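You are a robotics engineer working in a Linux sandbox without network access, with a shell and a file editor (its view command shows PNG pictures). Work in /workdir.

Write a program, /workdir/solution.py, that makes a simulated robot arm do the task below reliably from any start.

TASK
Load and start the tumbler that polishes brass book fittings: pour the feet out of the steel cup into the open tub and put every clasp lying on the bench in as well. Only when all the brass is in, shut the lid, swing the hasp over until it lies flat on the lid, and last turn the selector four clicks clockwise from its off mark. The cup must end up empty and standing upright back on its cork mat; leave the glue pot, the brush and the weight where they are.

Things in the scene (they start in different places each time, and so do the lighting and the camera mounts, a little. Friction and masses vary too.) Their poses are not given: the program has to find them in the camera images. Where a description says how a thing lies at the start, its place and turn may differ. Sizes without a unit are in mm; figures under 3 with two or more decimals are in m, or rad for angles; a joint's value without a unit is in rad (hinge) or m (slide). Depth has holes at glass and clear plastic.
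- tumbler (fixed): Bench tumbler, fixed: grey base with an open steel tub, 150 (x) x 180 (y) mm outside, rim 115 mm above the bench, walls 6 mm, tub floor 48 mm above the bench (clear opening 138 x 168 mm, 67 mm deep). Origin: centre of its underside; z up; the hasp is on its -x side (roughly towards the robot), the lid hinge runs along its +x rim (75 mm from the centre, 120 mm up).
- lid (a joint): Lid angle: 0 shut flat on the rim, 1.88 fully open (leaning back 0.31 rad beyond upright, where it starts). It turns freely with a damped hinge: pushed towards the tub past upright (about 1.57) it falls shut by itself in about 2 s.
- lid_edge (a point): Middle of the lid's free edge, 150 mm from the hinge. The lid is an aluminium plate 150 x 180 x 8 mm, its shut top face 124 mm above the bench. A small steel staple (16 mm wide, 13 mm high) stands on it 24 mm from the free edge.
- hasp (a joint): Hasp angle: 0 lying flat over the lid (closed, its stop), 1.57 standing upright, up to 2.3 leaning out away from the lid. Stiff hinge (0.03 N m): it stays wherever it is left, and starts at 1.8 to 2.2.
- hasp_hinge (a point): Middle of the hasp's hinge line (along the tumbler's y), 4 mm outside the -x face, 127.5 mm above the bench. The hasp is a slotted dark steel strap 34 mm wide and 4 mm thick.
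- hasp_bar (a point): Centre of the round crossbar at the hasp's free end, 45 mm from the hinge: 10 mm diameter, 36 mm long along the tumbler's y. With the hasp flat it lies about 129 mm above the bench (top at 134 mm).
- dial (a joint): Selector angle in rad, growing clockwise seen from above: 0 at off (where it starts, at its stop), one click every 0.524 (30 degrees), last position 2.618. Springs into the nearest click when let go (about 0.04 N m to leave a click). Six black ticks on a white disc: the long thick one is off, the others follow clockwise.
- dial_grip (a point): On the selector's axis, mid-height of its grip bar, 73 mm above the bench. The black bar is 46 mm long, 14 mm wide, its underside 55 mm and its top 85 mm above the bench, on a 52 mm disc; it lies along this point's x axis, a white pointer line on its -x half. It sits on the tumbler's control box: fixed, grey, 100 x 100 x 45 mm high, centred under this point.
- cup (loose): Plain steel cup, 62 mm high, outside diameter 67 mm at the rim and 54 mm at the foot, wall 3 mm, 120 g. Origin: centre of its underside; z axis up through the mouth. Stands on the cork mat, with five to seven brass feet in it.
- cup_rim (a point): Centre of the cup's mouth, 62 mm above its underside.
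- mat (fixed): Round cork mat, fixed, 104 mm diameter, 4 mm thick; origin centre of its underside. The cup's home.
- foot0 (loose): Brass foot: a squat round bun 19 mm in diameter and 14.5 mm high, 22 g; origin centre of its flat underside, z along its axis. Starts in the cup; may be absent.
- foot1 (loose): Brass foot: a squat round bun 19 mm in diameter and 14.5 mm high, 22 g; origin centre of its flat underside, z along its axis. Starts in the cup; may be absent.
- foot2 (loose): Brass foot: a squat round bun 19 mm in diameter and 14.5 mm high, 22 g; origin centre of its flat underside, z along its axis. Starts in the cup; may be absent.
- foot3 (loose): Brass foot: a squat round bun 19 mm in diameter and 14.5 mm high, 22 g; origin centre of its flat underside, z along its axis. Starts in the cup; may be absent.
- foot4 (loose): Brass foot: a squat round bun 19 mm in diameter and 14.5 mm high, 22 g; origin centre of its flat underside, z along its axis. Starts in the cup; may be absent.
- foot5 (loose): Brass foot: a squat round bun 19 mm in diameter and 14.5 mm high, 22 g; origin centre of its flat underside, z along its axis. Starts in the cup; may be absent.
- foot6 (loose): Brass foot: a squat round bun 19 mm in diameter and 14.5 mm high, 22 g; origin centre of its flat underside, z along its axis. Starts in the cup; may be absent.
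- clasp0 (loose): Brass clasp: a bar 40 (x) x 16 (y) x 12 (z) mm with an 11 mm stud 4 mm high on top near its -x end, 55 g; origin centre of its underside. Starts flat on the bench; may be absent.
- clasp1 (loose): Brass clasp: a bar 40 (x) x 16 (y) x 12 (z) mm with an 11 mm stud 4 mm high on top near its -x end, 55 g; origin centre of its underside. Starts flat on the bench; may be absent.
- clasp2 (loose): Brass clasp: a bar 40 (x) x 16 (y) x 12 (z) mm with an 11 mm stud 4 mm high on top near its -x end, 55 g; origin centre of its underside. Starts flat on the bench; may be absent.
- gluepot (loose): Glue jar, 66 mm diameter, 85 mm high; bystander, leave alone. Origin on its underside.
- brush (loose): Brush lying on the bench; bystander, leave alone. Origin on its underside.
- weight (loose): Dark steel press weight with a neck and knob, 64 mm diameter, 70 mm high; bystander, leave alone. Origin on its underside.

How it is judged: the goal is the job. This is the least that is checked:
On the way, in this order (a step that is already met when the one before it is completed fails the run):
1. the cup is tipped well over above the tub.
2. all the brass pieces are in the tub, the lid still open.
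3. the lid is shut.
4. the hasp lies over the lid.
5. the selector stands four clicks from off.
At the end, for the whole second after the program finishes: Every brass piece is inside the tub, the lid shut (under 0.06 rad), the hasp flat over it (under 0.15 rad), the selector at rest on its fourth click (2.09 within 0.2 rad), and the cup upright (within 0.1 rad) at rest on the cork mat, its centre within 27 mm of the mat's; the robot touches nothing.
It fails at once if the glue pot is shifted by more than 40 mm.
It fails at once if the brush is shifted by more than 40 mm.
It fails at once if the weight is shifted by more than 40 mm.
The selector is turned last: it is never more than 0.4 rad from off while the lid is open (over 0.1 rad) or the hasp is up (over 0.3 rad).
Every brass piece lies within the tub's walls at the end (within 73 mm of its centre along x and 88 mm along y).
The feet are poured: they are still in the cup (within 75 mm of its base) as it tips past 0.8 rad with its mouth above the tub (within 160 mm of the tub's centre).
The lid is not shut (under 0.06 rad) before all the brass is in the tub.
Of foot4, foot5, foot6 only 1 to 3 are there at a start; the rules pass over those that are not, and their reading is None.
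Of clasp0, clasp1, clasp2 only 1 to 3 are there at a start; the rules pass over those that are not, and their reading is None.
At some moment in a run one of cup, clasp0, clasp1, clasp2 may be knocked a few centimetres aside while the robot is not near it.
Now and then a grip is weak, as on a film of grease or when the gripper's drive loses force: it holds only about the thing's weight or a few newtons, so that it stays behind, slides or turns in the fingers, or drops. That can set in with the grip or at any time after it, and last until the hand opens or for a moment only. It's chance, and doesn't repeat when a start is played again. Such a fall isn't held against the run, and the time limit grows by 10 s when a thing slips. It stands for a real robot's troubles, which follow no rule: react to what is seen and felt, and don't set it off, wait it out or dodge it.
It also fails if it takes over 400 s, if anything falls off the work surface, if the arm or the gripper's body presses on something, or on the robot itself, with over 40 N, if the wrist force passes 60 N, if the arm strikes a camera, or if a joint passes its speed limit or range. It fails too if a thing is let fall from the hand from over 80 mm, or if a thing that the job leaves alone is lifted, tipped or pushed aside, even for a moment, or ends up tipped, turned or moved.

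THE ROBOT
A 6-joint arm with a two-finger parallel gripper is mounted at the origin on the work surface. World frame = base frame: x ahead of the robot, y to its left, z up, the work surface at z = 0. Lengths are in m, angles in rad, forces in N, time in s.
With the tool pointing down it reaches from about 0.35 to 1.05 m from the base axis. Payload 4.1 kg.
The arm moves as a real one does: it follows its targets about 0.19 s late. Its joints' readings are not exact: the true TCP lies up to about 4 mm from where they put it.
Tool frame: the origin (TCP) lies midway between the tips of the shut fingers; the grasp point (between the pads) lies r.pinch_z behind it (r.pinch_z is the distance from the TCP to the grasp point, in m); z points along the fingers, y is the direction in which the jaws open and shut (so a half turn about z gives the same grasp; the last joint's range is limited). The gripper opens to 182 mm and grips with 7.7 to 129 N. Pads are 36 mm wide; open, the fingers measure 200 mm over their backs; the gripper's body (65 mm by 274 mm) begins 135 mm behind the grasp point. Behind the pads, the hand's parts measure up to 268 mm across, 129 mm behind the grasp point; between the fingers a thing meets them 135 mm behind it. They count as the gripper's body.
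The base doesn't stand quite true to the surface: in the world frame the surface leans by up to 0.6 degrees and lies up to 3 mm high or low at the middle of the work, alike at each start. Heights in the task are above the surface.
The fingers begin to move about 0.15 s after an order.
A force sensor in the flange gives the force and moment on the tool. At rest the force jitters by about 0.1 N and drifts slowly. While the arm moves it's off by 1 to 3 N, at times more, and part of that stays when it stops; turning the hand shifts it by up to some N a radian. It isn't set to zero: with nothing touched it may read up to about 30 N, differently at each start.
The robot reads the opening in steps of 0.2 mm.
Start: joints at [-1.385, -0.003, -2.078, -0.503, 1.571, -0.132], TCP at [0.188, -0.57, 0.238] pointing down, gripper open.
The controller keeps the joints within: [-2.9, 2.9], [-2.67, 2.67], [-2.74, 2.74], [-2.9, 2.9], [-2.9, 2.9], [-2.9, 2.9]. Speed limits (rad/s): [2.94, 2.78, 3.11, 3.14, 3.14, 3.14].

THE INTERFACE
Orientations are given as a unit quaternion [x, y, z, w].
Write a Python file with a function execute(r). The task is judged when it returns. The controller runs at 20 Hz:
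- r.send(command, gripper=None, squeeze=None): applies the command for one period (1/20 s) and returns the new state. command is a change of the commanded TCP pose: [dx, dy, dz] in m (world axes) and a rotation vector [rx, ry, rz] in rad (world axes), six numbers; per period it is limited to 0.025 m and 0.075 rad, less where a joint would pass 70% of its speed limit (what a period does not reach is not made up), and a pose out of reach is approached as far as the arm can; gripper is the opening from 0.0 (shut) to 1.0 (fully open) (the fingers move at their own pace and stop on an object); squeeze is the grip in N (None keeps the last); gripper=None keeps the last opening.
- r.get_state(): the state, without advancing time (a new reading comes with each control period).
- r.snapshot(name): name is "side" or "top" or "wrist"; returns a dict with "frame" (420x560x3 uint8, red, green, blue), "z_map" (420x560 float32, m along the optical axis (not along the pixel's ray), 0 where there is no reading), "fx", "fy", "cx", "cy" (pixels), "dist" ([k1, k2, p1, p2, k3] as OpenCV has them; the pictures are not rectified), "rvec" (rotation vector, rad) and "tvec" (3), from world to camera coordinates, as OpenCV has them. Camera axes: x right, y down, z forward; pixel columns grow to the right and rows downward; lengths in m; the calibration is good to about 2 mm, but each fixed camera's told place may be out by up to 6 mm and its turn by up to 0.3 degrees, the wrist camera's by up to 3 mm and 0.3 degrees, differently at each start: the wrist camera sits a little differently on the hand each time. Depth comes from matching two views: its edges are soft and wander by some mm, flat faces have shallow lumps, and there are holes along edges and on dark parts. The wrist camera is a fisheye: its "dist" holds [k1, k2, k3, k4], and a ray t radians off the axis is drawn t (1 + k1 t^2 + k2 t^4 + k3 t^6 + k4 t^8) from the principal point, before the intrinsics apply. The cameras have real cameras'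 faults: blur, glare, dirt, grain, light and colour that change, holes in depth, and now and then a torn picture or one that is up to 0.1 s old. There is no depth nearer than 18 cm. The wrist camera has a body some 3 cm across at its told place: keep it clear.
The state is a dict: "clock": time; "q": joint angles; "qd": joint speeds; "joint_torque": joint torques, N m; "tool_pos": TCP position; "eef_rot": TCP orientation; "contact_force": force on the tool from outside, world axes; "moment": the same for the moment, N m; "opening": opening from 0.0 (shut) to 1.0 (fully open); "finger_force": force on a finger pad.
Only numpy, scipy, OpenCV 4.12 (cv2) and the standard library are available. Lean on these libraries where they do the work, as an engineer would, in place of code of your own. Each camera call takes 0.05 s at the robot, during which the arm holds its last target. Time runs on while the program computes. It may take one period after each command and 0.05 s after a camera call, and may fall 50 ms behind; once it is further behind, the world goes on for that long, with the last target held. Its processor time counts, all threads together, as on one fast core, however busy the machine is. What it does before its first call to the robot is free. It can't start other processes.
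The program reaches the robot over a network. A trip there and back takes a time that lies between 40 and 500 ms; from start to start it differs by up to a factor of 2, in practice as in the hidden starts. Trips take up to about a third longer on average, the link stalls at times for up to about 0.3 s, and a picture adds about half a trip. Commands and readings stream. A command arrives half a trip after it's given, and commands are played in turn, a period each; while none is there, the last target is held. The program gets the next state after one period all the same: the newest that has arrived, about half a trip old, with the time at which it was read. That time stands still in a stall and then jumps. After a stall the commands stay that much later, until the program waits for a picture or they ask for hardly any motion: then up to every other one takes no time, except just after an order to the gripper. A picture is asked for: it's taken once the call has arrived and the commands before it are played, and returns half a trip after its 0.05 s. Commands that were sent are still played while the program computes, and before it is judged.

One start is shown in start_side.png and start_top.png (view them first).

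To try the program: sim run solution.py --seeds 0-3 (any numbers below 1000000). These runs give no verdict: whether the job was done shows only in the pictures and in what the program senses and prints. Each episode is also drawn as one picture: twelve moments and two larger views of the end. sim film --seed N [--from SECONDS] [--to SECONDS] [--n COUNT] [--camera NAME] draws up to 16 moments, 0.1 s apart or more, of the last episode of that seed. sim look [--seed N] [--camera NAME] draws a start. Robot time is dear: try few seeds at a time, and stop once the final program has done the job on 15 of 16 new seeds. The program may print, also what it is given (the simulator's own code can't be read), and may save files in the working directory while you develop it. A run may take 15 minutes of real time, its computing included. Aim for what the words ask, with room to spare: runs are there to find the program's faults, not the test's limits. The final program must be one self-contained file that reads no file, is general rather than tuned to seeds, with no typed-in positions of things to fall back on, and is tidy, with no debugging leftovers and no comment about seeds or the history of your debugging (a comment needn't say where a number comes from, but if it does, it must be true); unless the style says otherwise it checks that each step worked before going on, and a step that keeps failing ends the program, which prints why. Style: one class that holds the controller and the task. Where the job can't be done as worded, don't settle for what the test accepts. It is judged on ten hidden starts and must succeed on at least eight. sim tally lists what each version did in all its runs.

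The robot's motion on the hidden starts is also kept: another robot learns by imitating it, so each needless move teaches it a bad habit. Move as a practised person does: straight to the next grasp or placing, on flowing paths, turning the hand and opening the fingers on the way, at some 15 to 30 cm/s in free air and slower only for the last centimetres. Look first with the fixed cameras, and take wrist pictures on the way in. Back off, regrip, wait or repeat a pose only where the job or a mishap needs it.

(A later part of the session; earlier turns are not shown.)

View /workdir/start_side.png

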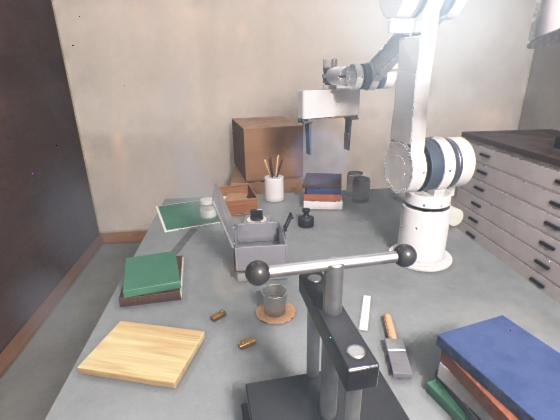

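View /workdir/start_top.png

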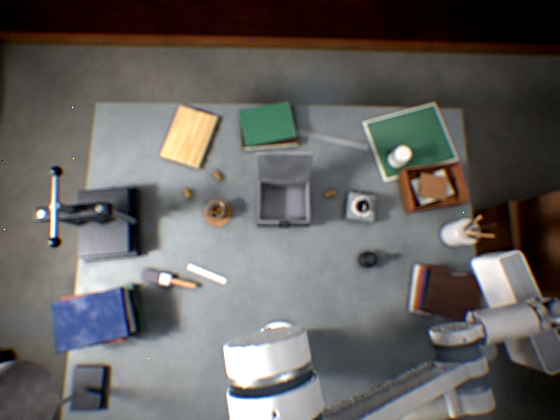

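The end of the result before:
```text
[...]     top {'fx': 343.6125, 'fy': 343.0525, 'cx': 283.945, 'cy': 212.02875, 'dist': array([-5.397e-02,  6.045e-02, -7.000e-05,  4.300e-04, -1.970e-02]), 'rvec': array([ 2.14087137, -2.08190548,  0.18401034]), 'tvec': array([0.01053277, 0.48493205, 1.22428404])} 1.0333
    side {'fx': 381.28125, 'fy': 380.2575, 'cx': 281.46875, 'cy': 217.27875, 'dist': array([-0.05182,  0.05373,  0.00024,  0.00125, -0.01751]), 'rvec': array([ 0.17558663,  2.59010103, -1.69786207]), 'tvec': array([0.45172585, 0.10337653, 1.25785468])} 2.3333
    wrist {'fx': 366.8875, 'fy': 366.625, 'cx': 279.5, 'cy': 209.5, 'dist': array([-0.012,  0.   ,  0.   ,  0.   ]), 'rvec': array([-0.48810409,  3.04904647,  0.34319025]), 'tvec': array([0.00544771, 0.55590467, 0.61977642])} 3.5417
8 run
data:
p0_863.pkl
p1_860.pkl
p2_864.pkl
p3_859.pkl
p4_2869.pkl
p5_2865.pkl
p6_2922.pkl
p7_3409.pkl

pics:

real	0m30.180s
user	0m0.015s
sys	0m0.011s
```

```bash
cd /workdir; cat > v.py <<'E'
import numpy as np, pickle, glob, cv2
from scipy.spatial.transform import Rotation as R
fs=sorted(glob.glob('data/p*.pkl'))
def cloud(s):
    K=np.array([[s['fx'],0,s['cx']],[0,s['fy'],s['cy']],[0,0,1]])
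    u,v=np.meshgrid(np.arange(560.),np.arange(420.))
    p=np.stack([u,v],-1).reshape(-1,1,2)
    n=(cv2.fisheye.undistortPoints(p,K,s['dist']) if len(s['dist'])==4 else cv2.undistortPoints(p,K,s['dist'])).reshape(420,560,2)
    pc=np.dstack([n,np.ones((420,560))])*s['z_map'][...,None]
    Rm=cv2.Rodrigues(s['rvec'])[0]
    return (pc-s['tvec'])@Rm
if __name__=='__main__':
  T=[];Z=[];S=[]
  for f in fs:
    d=pickle.load(open(f,'rb'))
    s=d['top'][0]; P=cloud(s)
    print(f,-cv2.Rodrigues(s['rvec'])[0].T@s['tvec'], -cv2.Rodrigues(d['side'][0]['rvec'])[0].T@d['side'][0]['tvec'])
    T.append(cv2.resize(s['frame'][100:320,130:430,::-1],None,fx=2.5,fy=2.5,interpolation=cv2.INTER_CUBIC))
    z=cv2.applyColorMap(np.clip((P[...,2]+.02)/.17*255,0,255).astype(np.uint8),cv2.COLORMAP_TURBO); z[s['z_map']==0]=0
    Z.append(cv2.resize(z[100:320,130:430],None,fx=2.5,fy=2.5,interpolation=cv2.INTER_NEAREST))
    S.append(cv2.resize(d['side'][0]['frame'][160:380,130:430,::-1],None,fx=2.5,fy=2.5,interpolation=cv2.INTER_CUBIC))
  for k in range(2):
    cv2.imwrite('pics/a%d.png'%k,np.vstack([np.hstack([T[i],Z[i],S[i]]) for i in range(4*k,4*k+4)]))
  s=d['wrist'][0];cv2.imwrite('pics/w.png',s['frame'][...,::-1])
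  Rt=R.from_quat(d['s']['eef_rot']).as_matrix();Rc=cv2.Rodrigues(s['rvec'])[0].T
  print(Rt.T@(-Rc@s['tvec']-d['s']['tool_pos']),Rt.T@Rc,Rt)
E
python3 v.py
```

View /workdir/pics/a0.png

View /workdir/pics/a1.png

View /workdir/pics/w.png

```text
data/p0_863.pkl [0.25583448 0.02289912 1.31602928] [0.57471493 1.07565224 0.62708092]
data/p1_860.pkl [0.24441844 0.00596909 1.31061162] [0.57849564 1.07182354 0.60531534]
data/p2_864.pkl [0.26886199 0.00609669 1.31689288] [0.55850955 1.08141365 0.59158779]
data/p3_859.pkl [ 0.26197688 -0.00450421  1.28954627] [0.57896492 1.05756273 0.59083075]
data/p4_2869.pkl [0.25439387 0.01785411 1.30175404] [0.56150729 1.06848702 0.61070248]
data/p5_2865.pkl [ 0.24546614 -0.00714965  1.31394132] [0.59409276 1.04461209 0.61976894]
data/p6_2922.pkl [ 0.28155456 -0.00815491  1.30410801] [0.57908392 1.05806231 0.60409509]
data/p7_3409.pkl [ 0.24125457 -0.00338255  1.29457569] [0.56047327 1.05320719 0.61120018]
[ 0.07984801 -0.00482737 -0.24311645] [[-3.96587721e-04 -9.75317159e-01 -2.20808249e-01]
 [ 9.99999823e-01 -2.89011436e-04 -5.19499785e-04]
 [ 4.42860945e-04 -2.20808416e-01  9.75317101e-01]] [[ 3.12477453e-01 -9.49925142e-01 -2.58355520e-04]
 [-9.49924109e-01 -3.12477498e-01  1.41415558e-03]
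 [-1.42407222e-03 -1.96473595e-04 -9.99998967e-01]]
```

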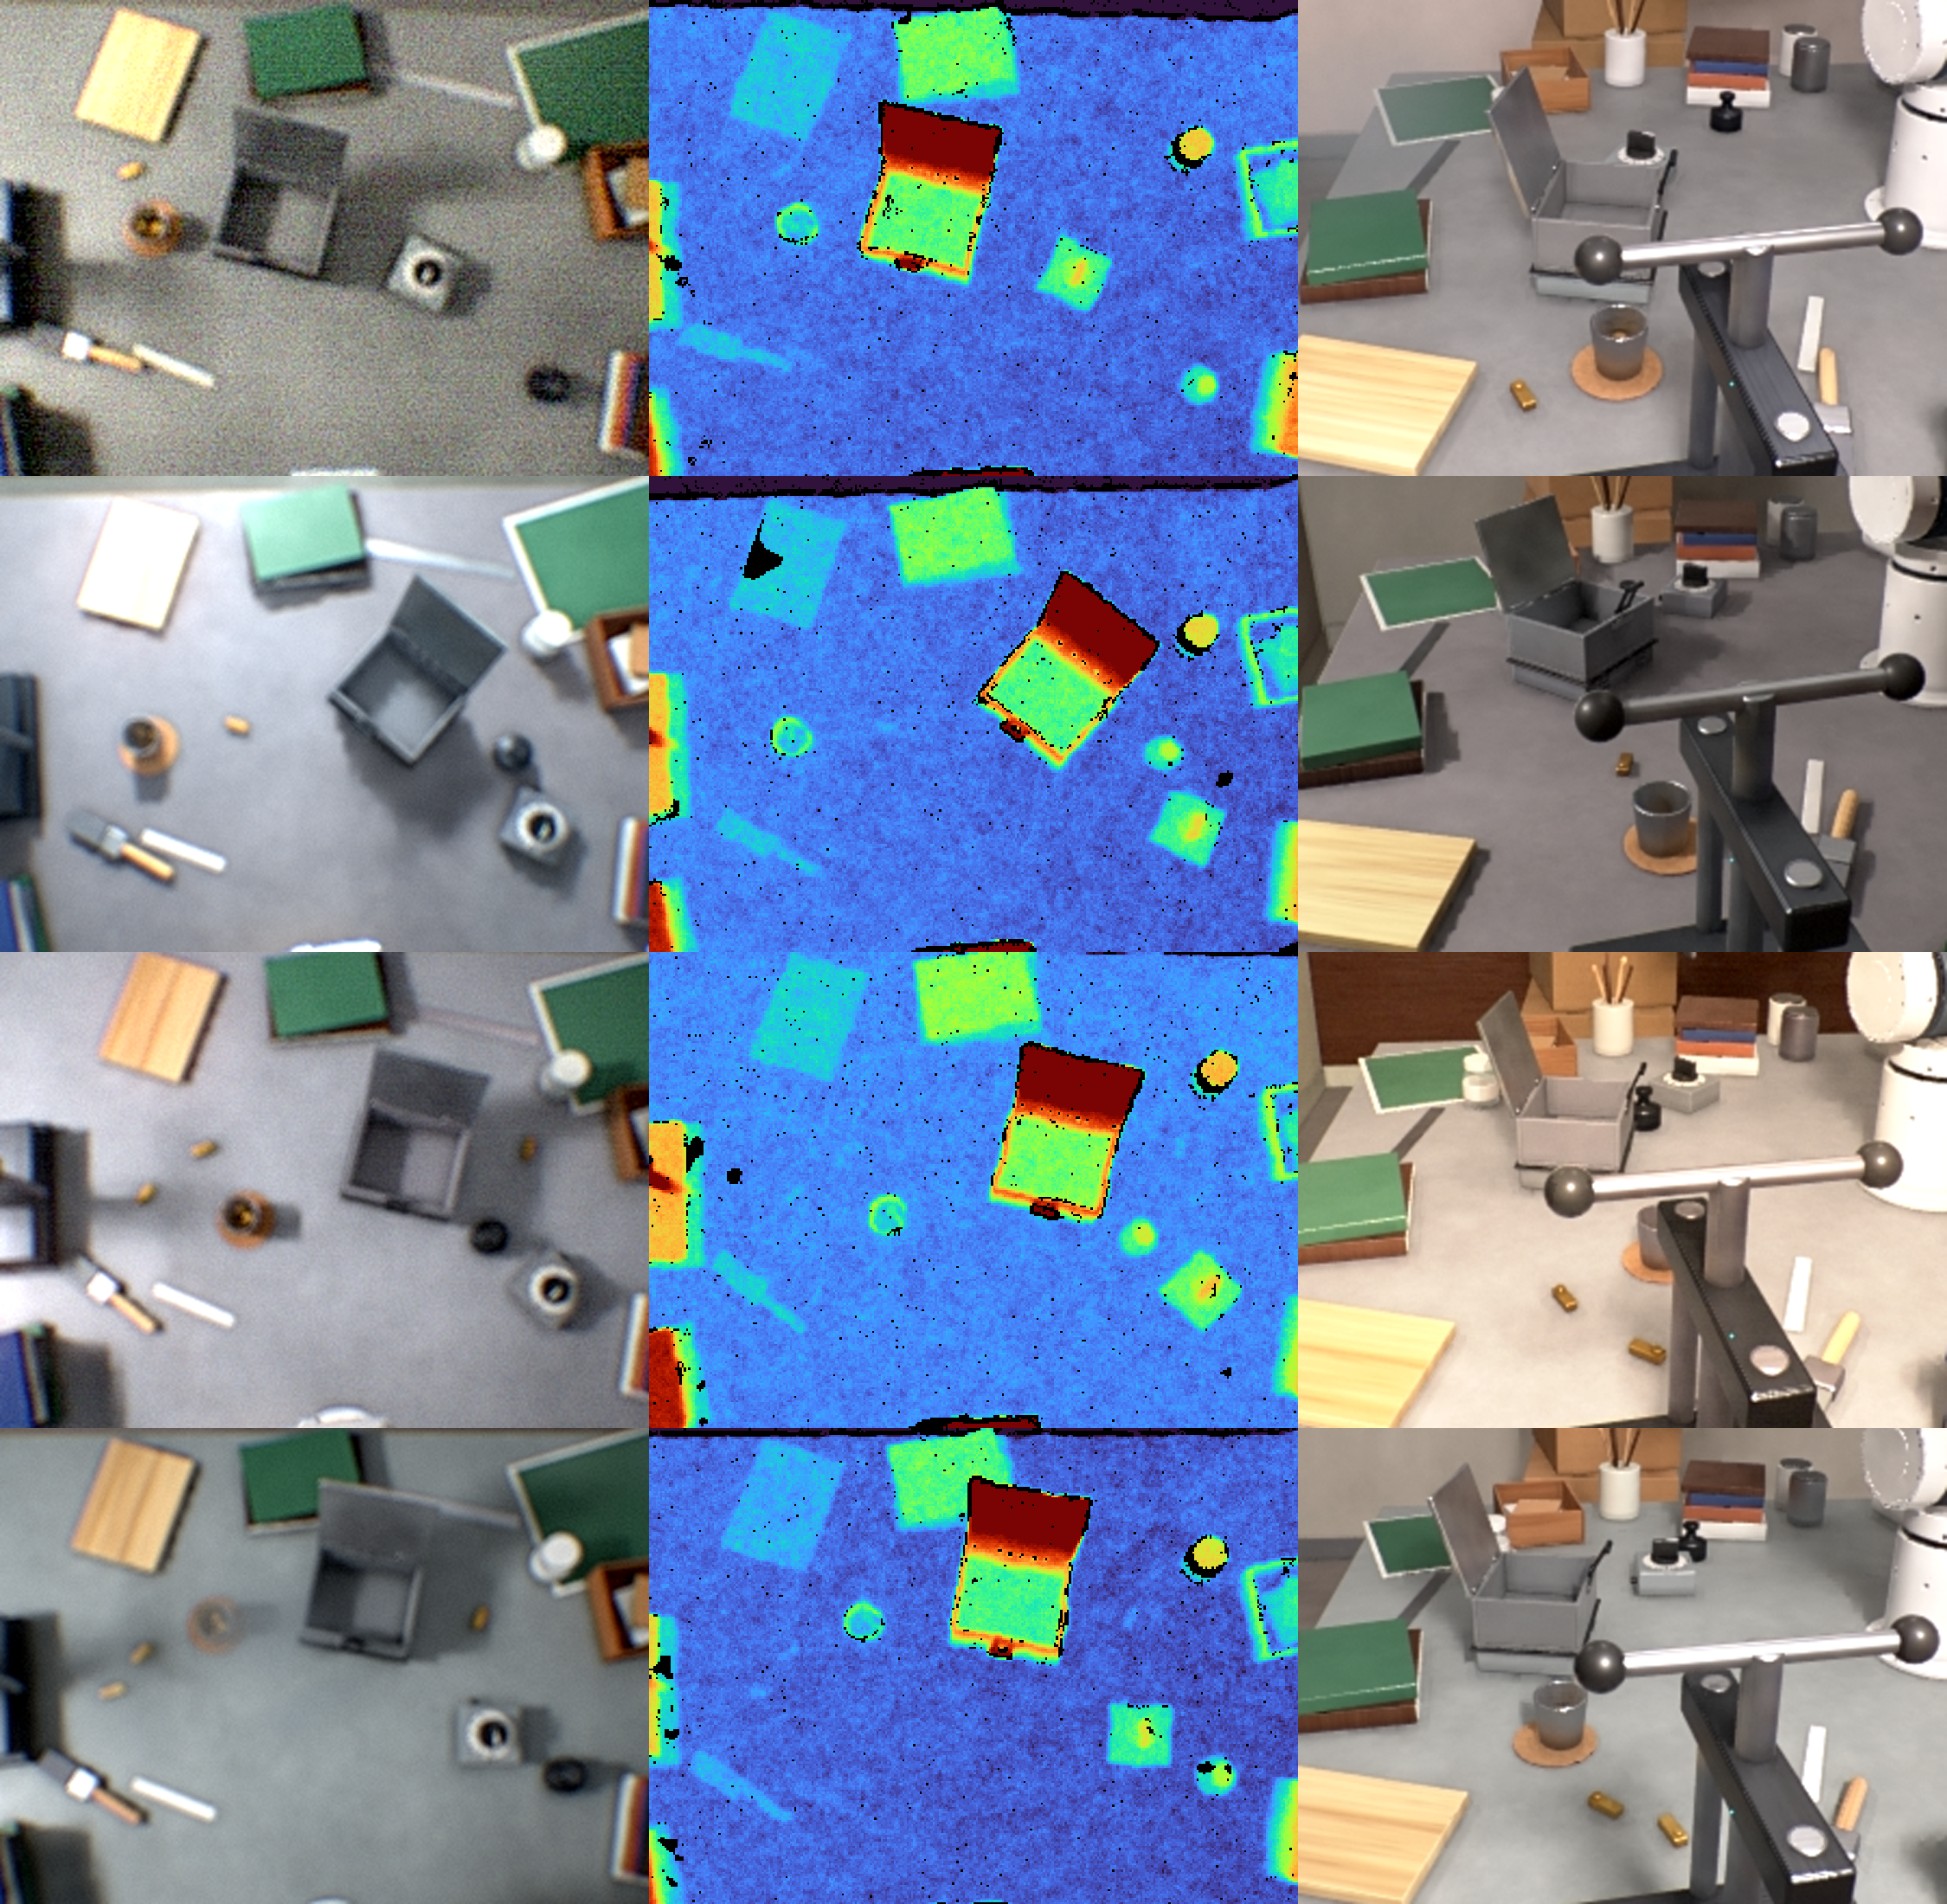

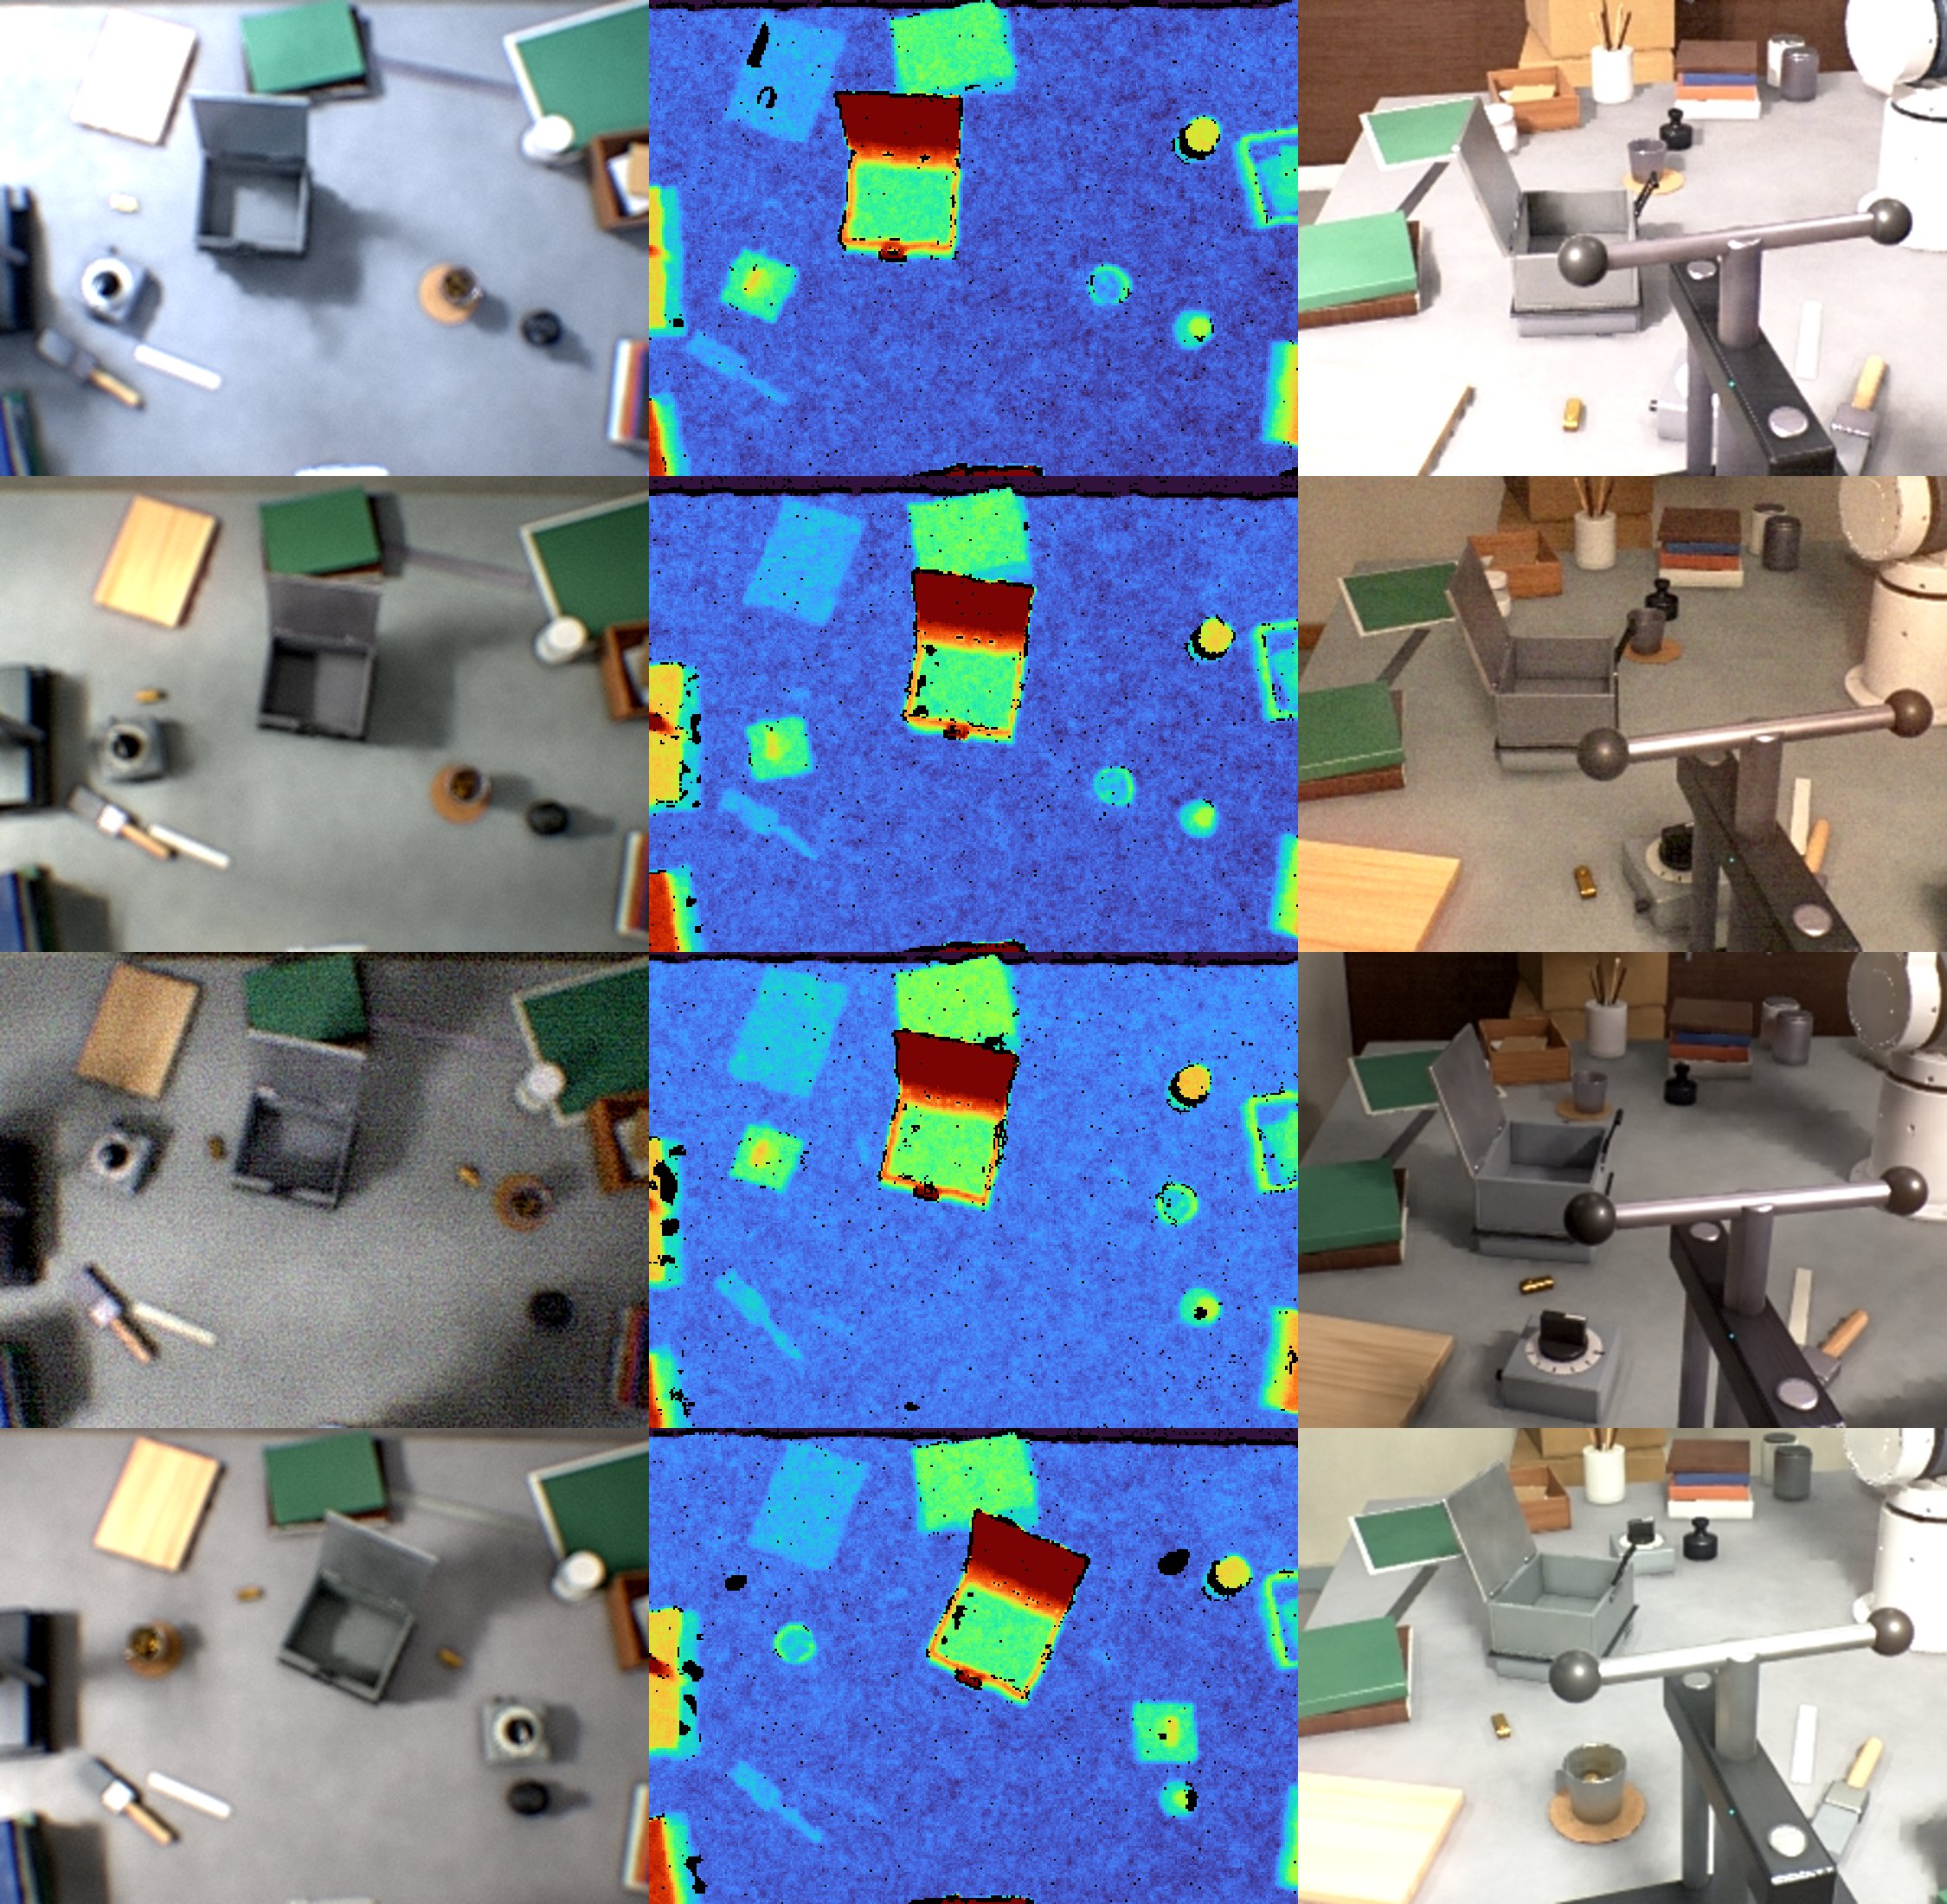

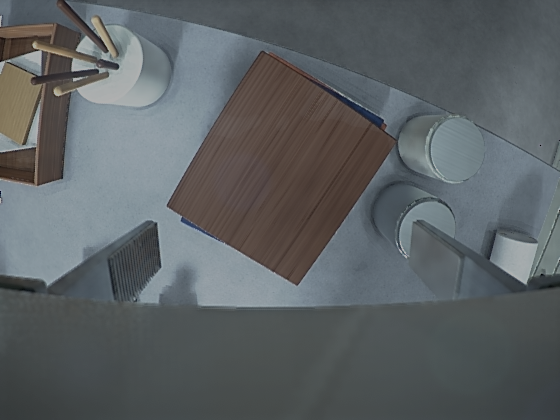

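```bash
cd /workdir; cat > probe2.py <<'E'
import numpy as np, pickle, time, os
from scipy.spatial.transform import Rotation as R
def execute(r):
    s=r.get_state(); p=s['tool_pos'].copy(); Q=R.from_quat(s['eef_rot']); log=[]; pics=[]
    def go(p1,Q1,g=None):
        nonlocal p,Q
        p1=np.array(p1); w=(Q1*Q.inv()).as_rotvec()
        n=int(max(np.linalg.norm(p1-p)/.25,np.linalg.norm(w)/.7,.5)*20*1.5)
        u=np.linspace(0,1,n+1); u=u*u*(3-2*u)
        for i,d in enumerate(np.diff(u)):
            st=r.send(np.r_[(p1-p)*d,w*d],gripper=g); log.append((st,p+(p1-p)*u[i+1]))
        p,Q=p1,Q1
        for i in range(12): log.append((r.send(np.zeros(6)),p))
        print(log[-1][0]['tool_pos']-p,log[-1][0]['q'].round(2),log[-1][0]['contact_force'].round(1))
        pics.append({n:r.snapshot(n) for n in ['wrist','side','top']}|{'s':r.get_state()})
    D=lambda yaw,pit=0,roll=0:R.from_euler('z',yaw)*R.from_euler('x',np.pi)*R.from_euler('y',pit)*R.from_euler('x',roll)
    go([.45,-.35,.3],D(-.6))
    go([.55,-.28,.15],D(0),.4)
    go([.55,-.1,.32],D(0),0)
    go([.6,.05,.32],D(0),.5)
    go([.62,.28,.2],D(0),.5)
    go([.6,.1,.36],D(1.57,.9))
    go([.6,0,.36],D(1.57,-.9))
    go([.6,0,.36],D(0,.8))
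    go([.6,0,.36],D(-1,-.5,.3))
    pickle.dump((log,pics),open('/workdir/data/k.pkl','wb'))
E
sim run probe2.py --seeds 0; ls pics
```

```text
seed 0: ran (41.97 s, 0.05 s of it while the program computed)
  peaks (forces smoothed over 0.04 s; joint_speed as a share of its limit): {'wrist_N': 1.81, 'joint_speed': 0.32}
  printed:
    [-0.00037623 -0.0004243   0.00034017] [-0.8  -0.14 -2.04 -0.34  1.57 -0.2 ] [ -1.1   5.8 -11.9]
    [-3.70502950e-05 -7.51502563e-04  1.39460056e-03] [-0.6   0.17 -2.14 -0.74  1.57 -0.6 ] [ -3.2   2.6 -10.8]
    [-0.00041014 -0.00011009 -0.00091872] [-0.32 -0.18 -2.03 -0.28  1.57 -0.32] [ -4.    3.2 -11.5]
    [-0.00098061 -0.00070661  0.0007282 ] [-0.05 -0.08 -1.94 -0.29  1.57 -0.05] [ -3.8   2.5 -12. ]
    [-6.17708386e-05 -1.18227778e-03  9.44751631e-04] [ 0.31  0.21 -1.94 -0.58  1.57  0.31] [ -3.6   2.4 -11.5]
    [-0.00028642  0.00024277  0.00050391] [-0.37 -0.01 -1.84  0.16  2.39 -2.13] [ -1.7  -1.8 -16.2]
    [ 2.22839445e-05 -1.88452167e-04  4.85901314e-04] [ 0.27  0.06 -1.83  0.01  0.72 -1.16] [-0.8 -3.8 -7.2]
    [-7.57728165e-05 -5.32361250e-04  1.31432120e-03] [-0.21 -0.13 -2.6  -1.69  1.72 -0.15] [ -0.9   3.4 -15. ]
    [-4.76987709e-05 -4.36682481e-04  6.44655211e-04] [-0.41 -0.04 -1.79  0.06  2.09  0.6 ] [ 2.   7.6 -7.5]
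seed 0 drawn, picture: /workdir/pics/film_9_0.png
1 run
a0.png
a1.png
film_9_0.png
w.png
```

View /workdir/pics/film_9_0.png

```bash
cd /workdir; cat > v2.py <<'E'
from v import *
log,pics=pickle.load(open('data/k.pkl','rb'))
rows=[]
for p in pics[1:5]:
    s=p['wrist'];P=cloud(s)
    z=cv2.applyColorMap(np.clip((P[...,2]+.02)/.17*255,0,255).astype(np.uint8),cv2.COLORMAP_TURBO); z[s['z_map']==0]=0
    rows.append(np.hstack([s['frame'][...,::-1],z,p['side']['frame'][...,::-1]]))
cv2.imwrite('pics/b.png',np.vstack(rows))
cv2.imwrite('pics/c.png',np.vstack([np.hstack([p['side']['frame'][...,::-1],p['top']['frame'][...,::-1]]) for p in pics[5:8]]))
from scipy.optimize import least_squares
q=np.array([l[0]['q'] for l in log])[::3];p=np.array([l[0]['tool_pos'] for l in log])[::3];Q=R.from_quat([l[0]['eef_rot'] for l in log])[::3]
import itertools
best=[]
for ax in itertools.product('xyz',repeat=2):
  for sg in itertools.product([1,-1],repeat=5):
    Rm=R.from_euler('z',q[:,:1])*R.from_euler('y',sg[0]*q[:,1:2]+sg[1]*q[:,2:3]+sg[2]*q[:,3:4])*R.from_euler(ax[0],sg[3]*q[:,4:5])*R.from_euler(ax[1],sg[4]*q[:,5:6])
    E=Rm.inv()*Q; best.append(((E*E[0].inv()).magnitude().mean(),ax,sg,E[0].as_matrix().round(2)))
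best.sort(key=lambda b:b[0]);print(best[:3])
E
python3 v2.py
```

View /workdir/pics/b.png

View /workdir/pics/c.png

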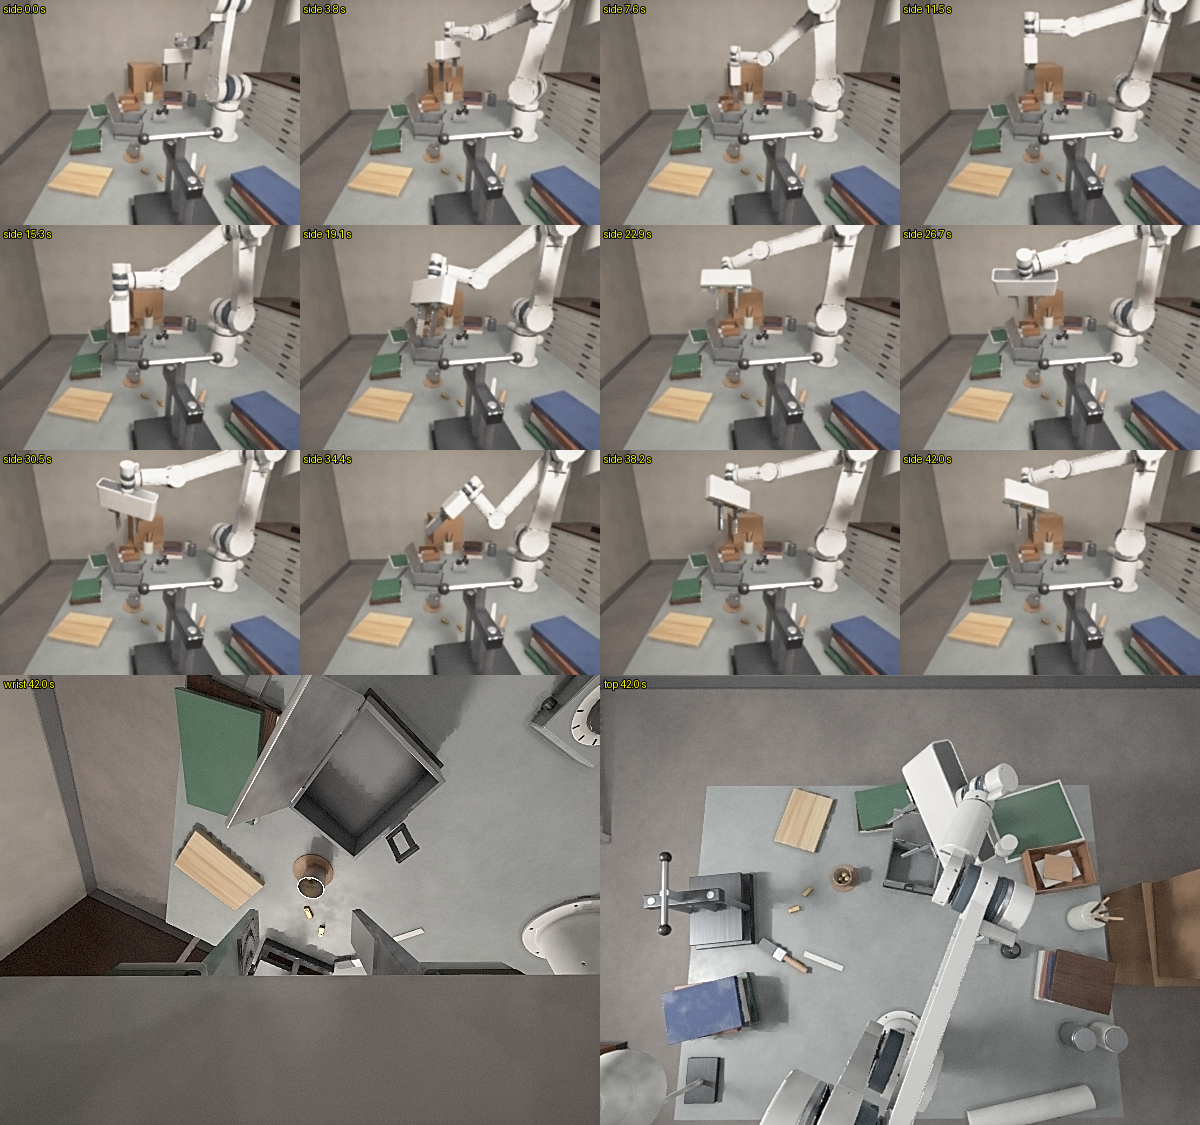

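```text
[(np.float64(3.780750537423935e-16), ('z', 'y'), (1, -1, 1, 1, -1), array([[ 0., -1., -0.],
       [ 0.,  0., -1.],
       [ 1.,  0.,  0.]])), (np.float64(0.22359840157300015), ('z', 'y'), (-1, -1, 1, 1, -1), array([[ 0.  , -1.  , -0.  ],
       [ 0.01,  0.  , -1.  ],
       [ 1.  , -0.  ,  0.01]])), (np.float64(0.3649417180572134), ('z', 'y'), (-1, 1, -1, -1, -1), array([[-0.,  1., -0.],
       [-0., -0., -1.],
       [-1.,  0.,  0.]]))]
```

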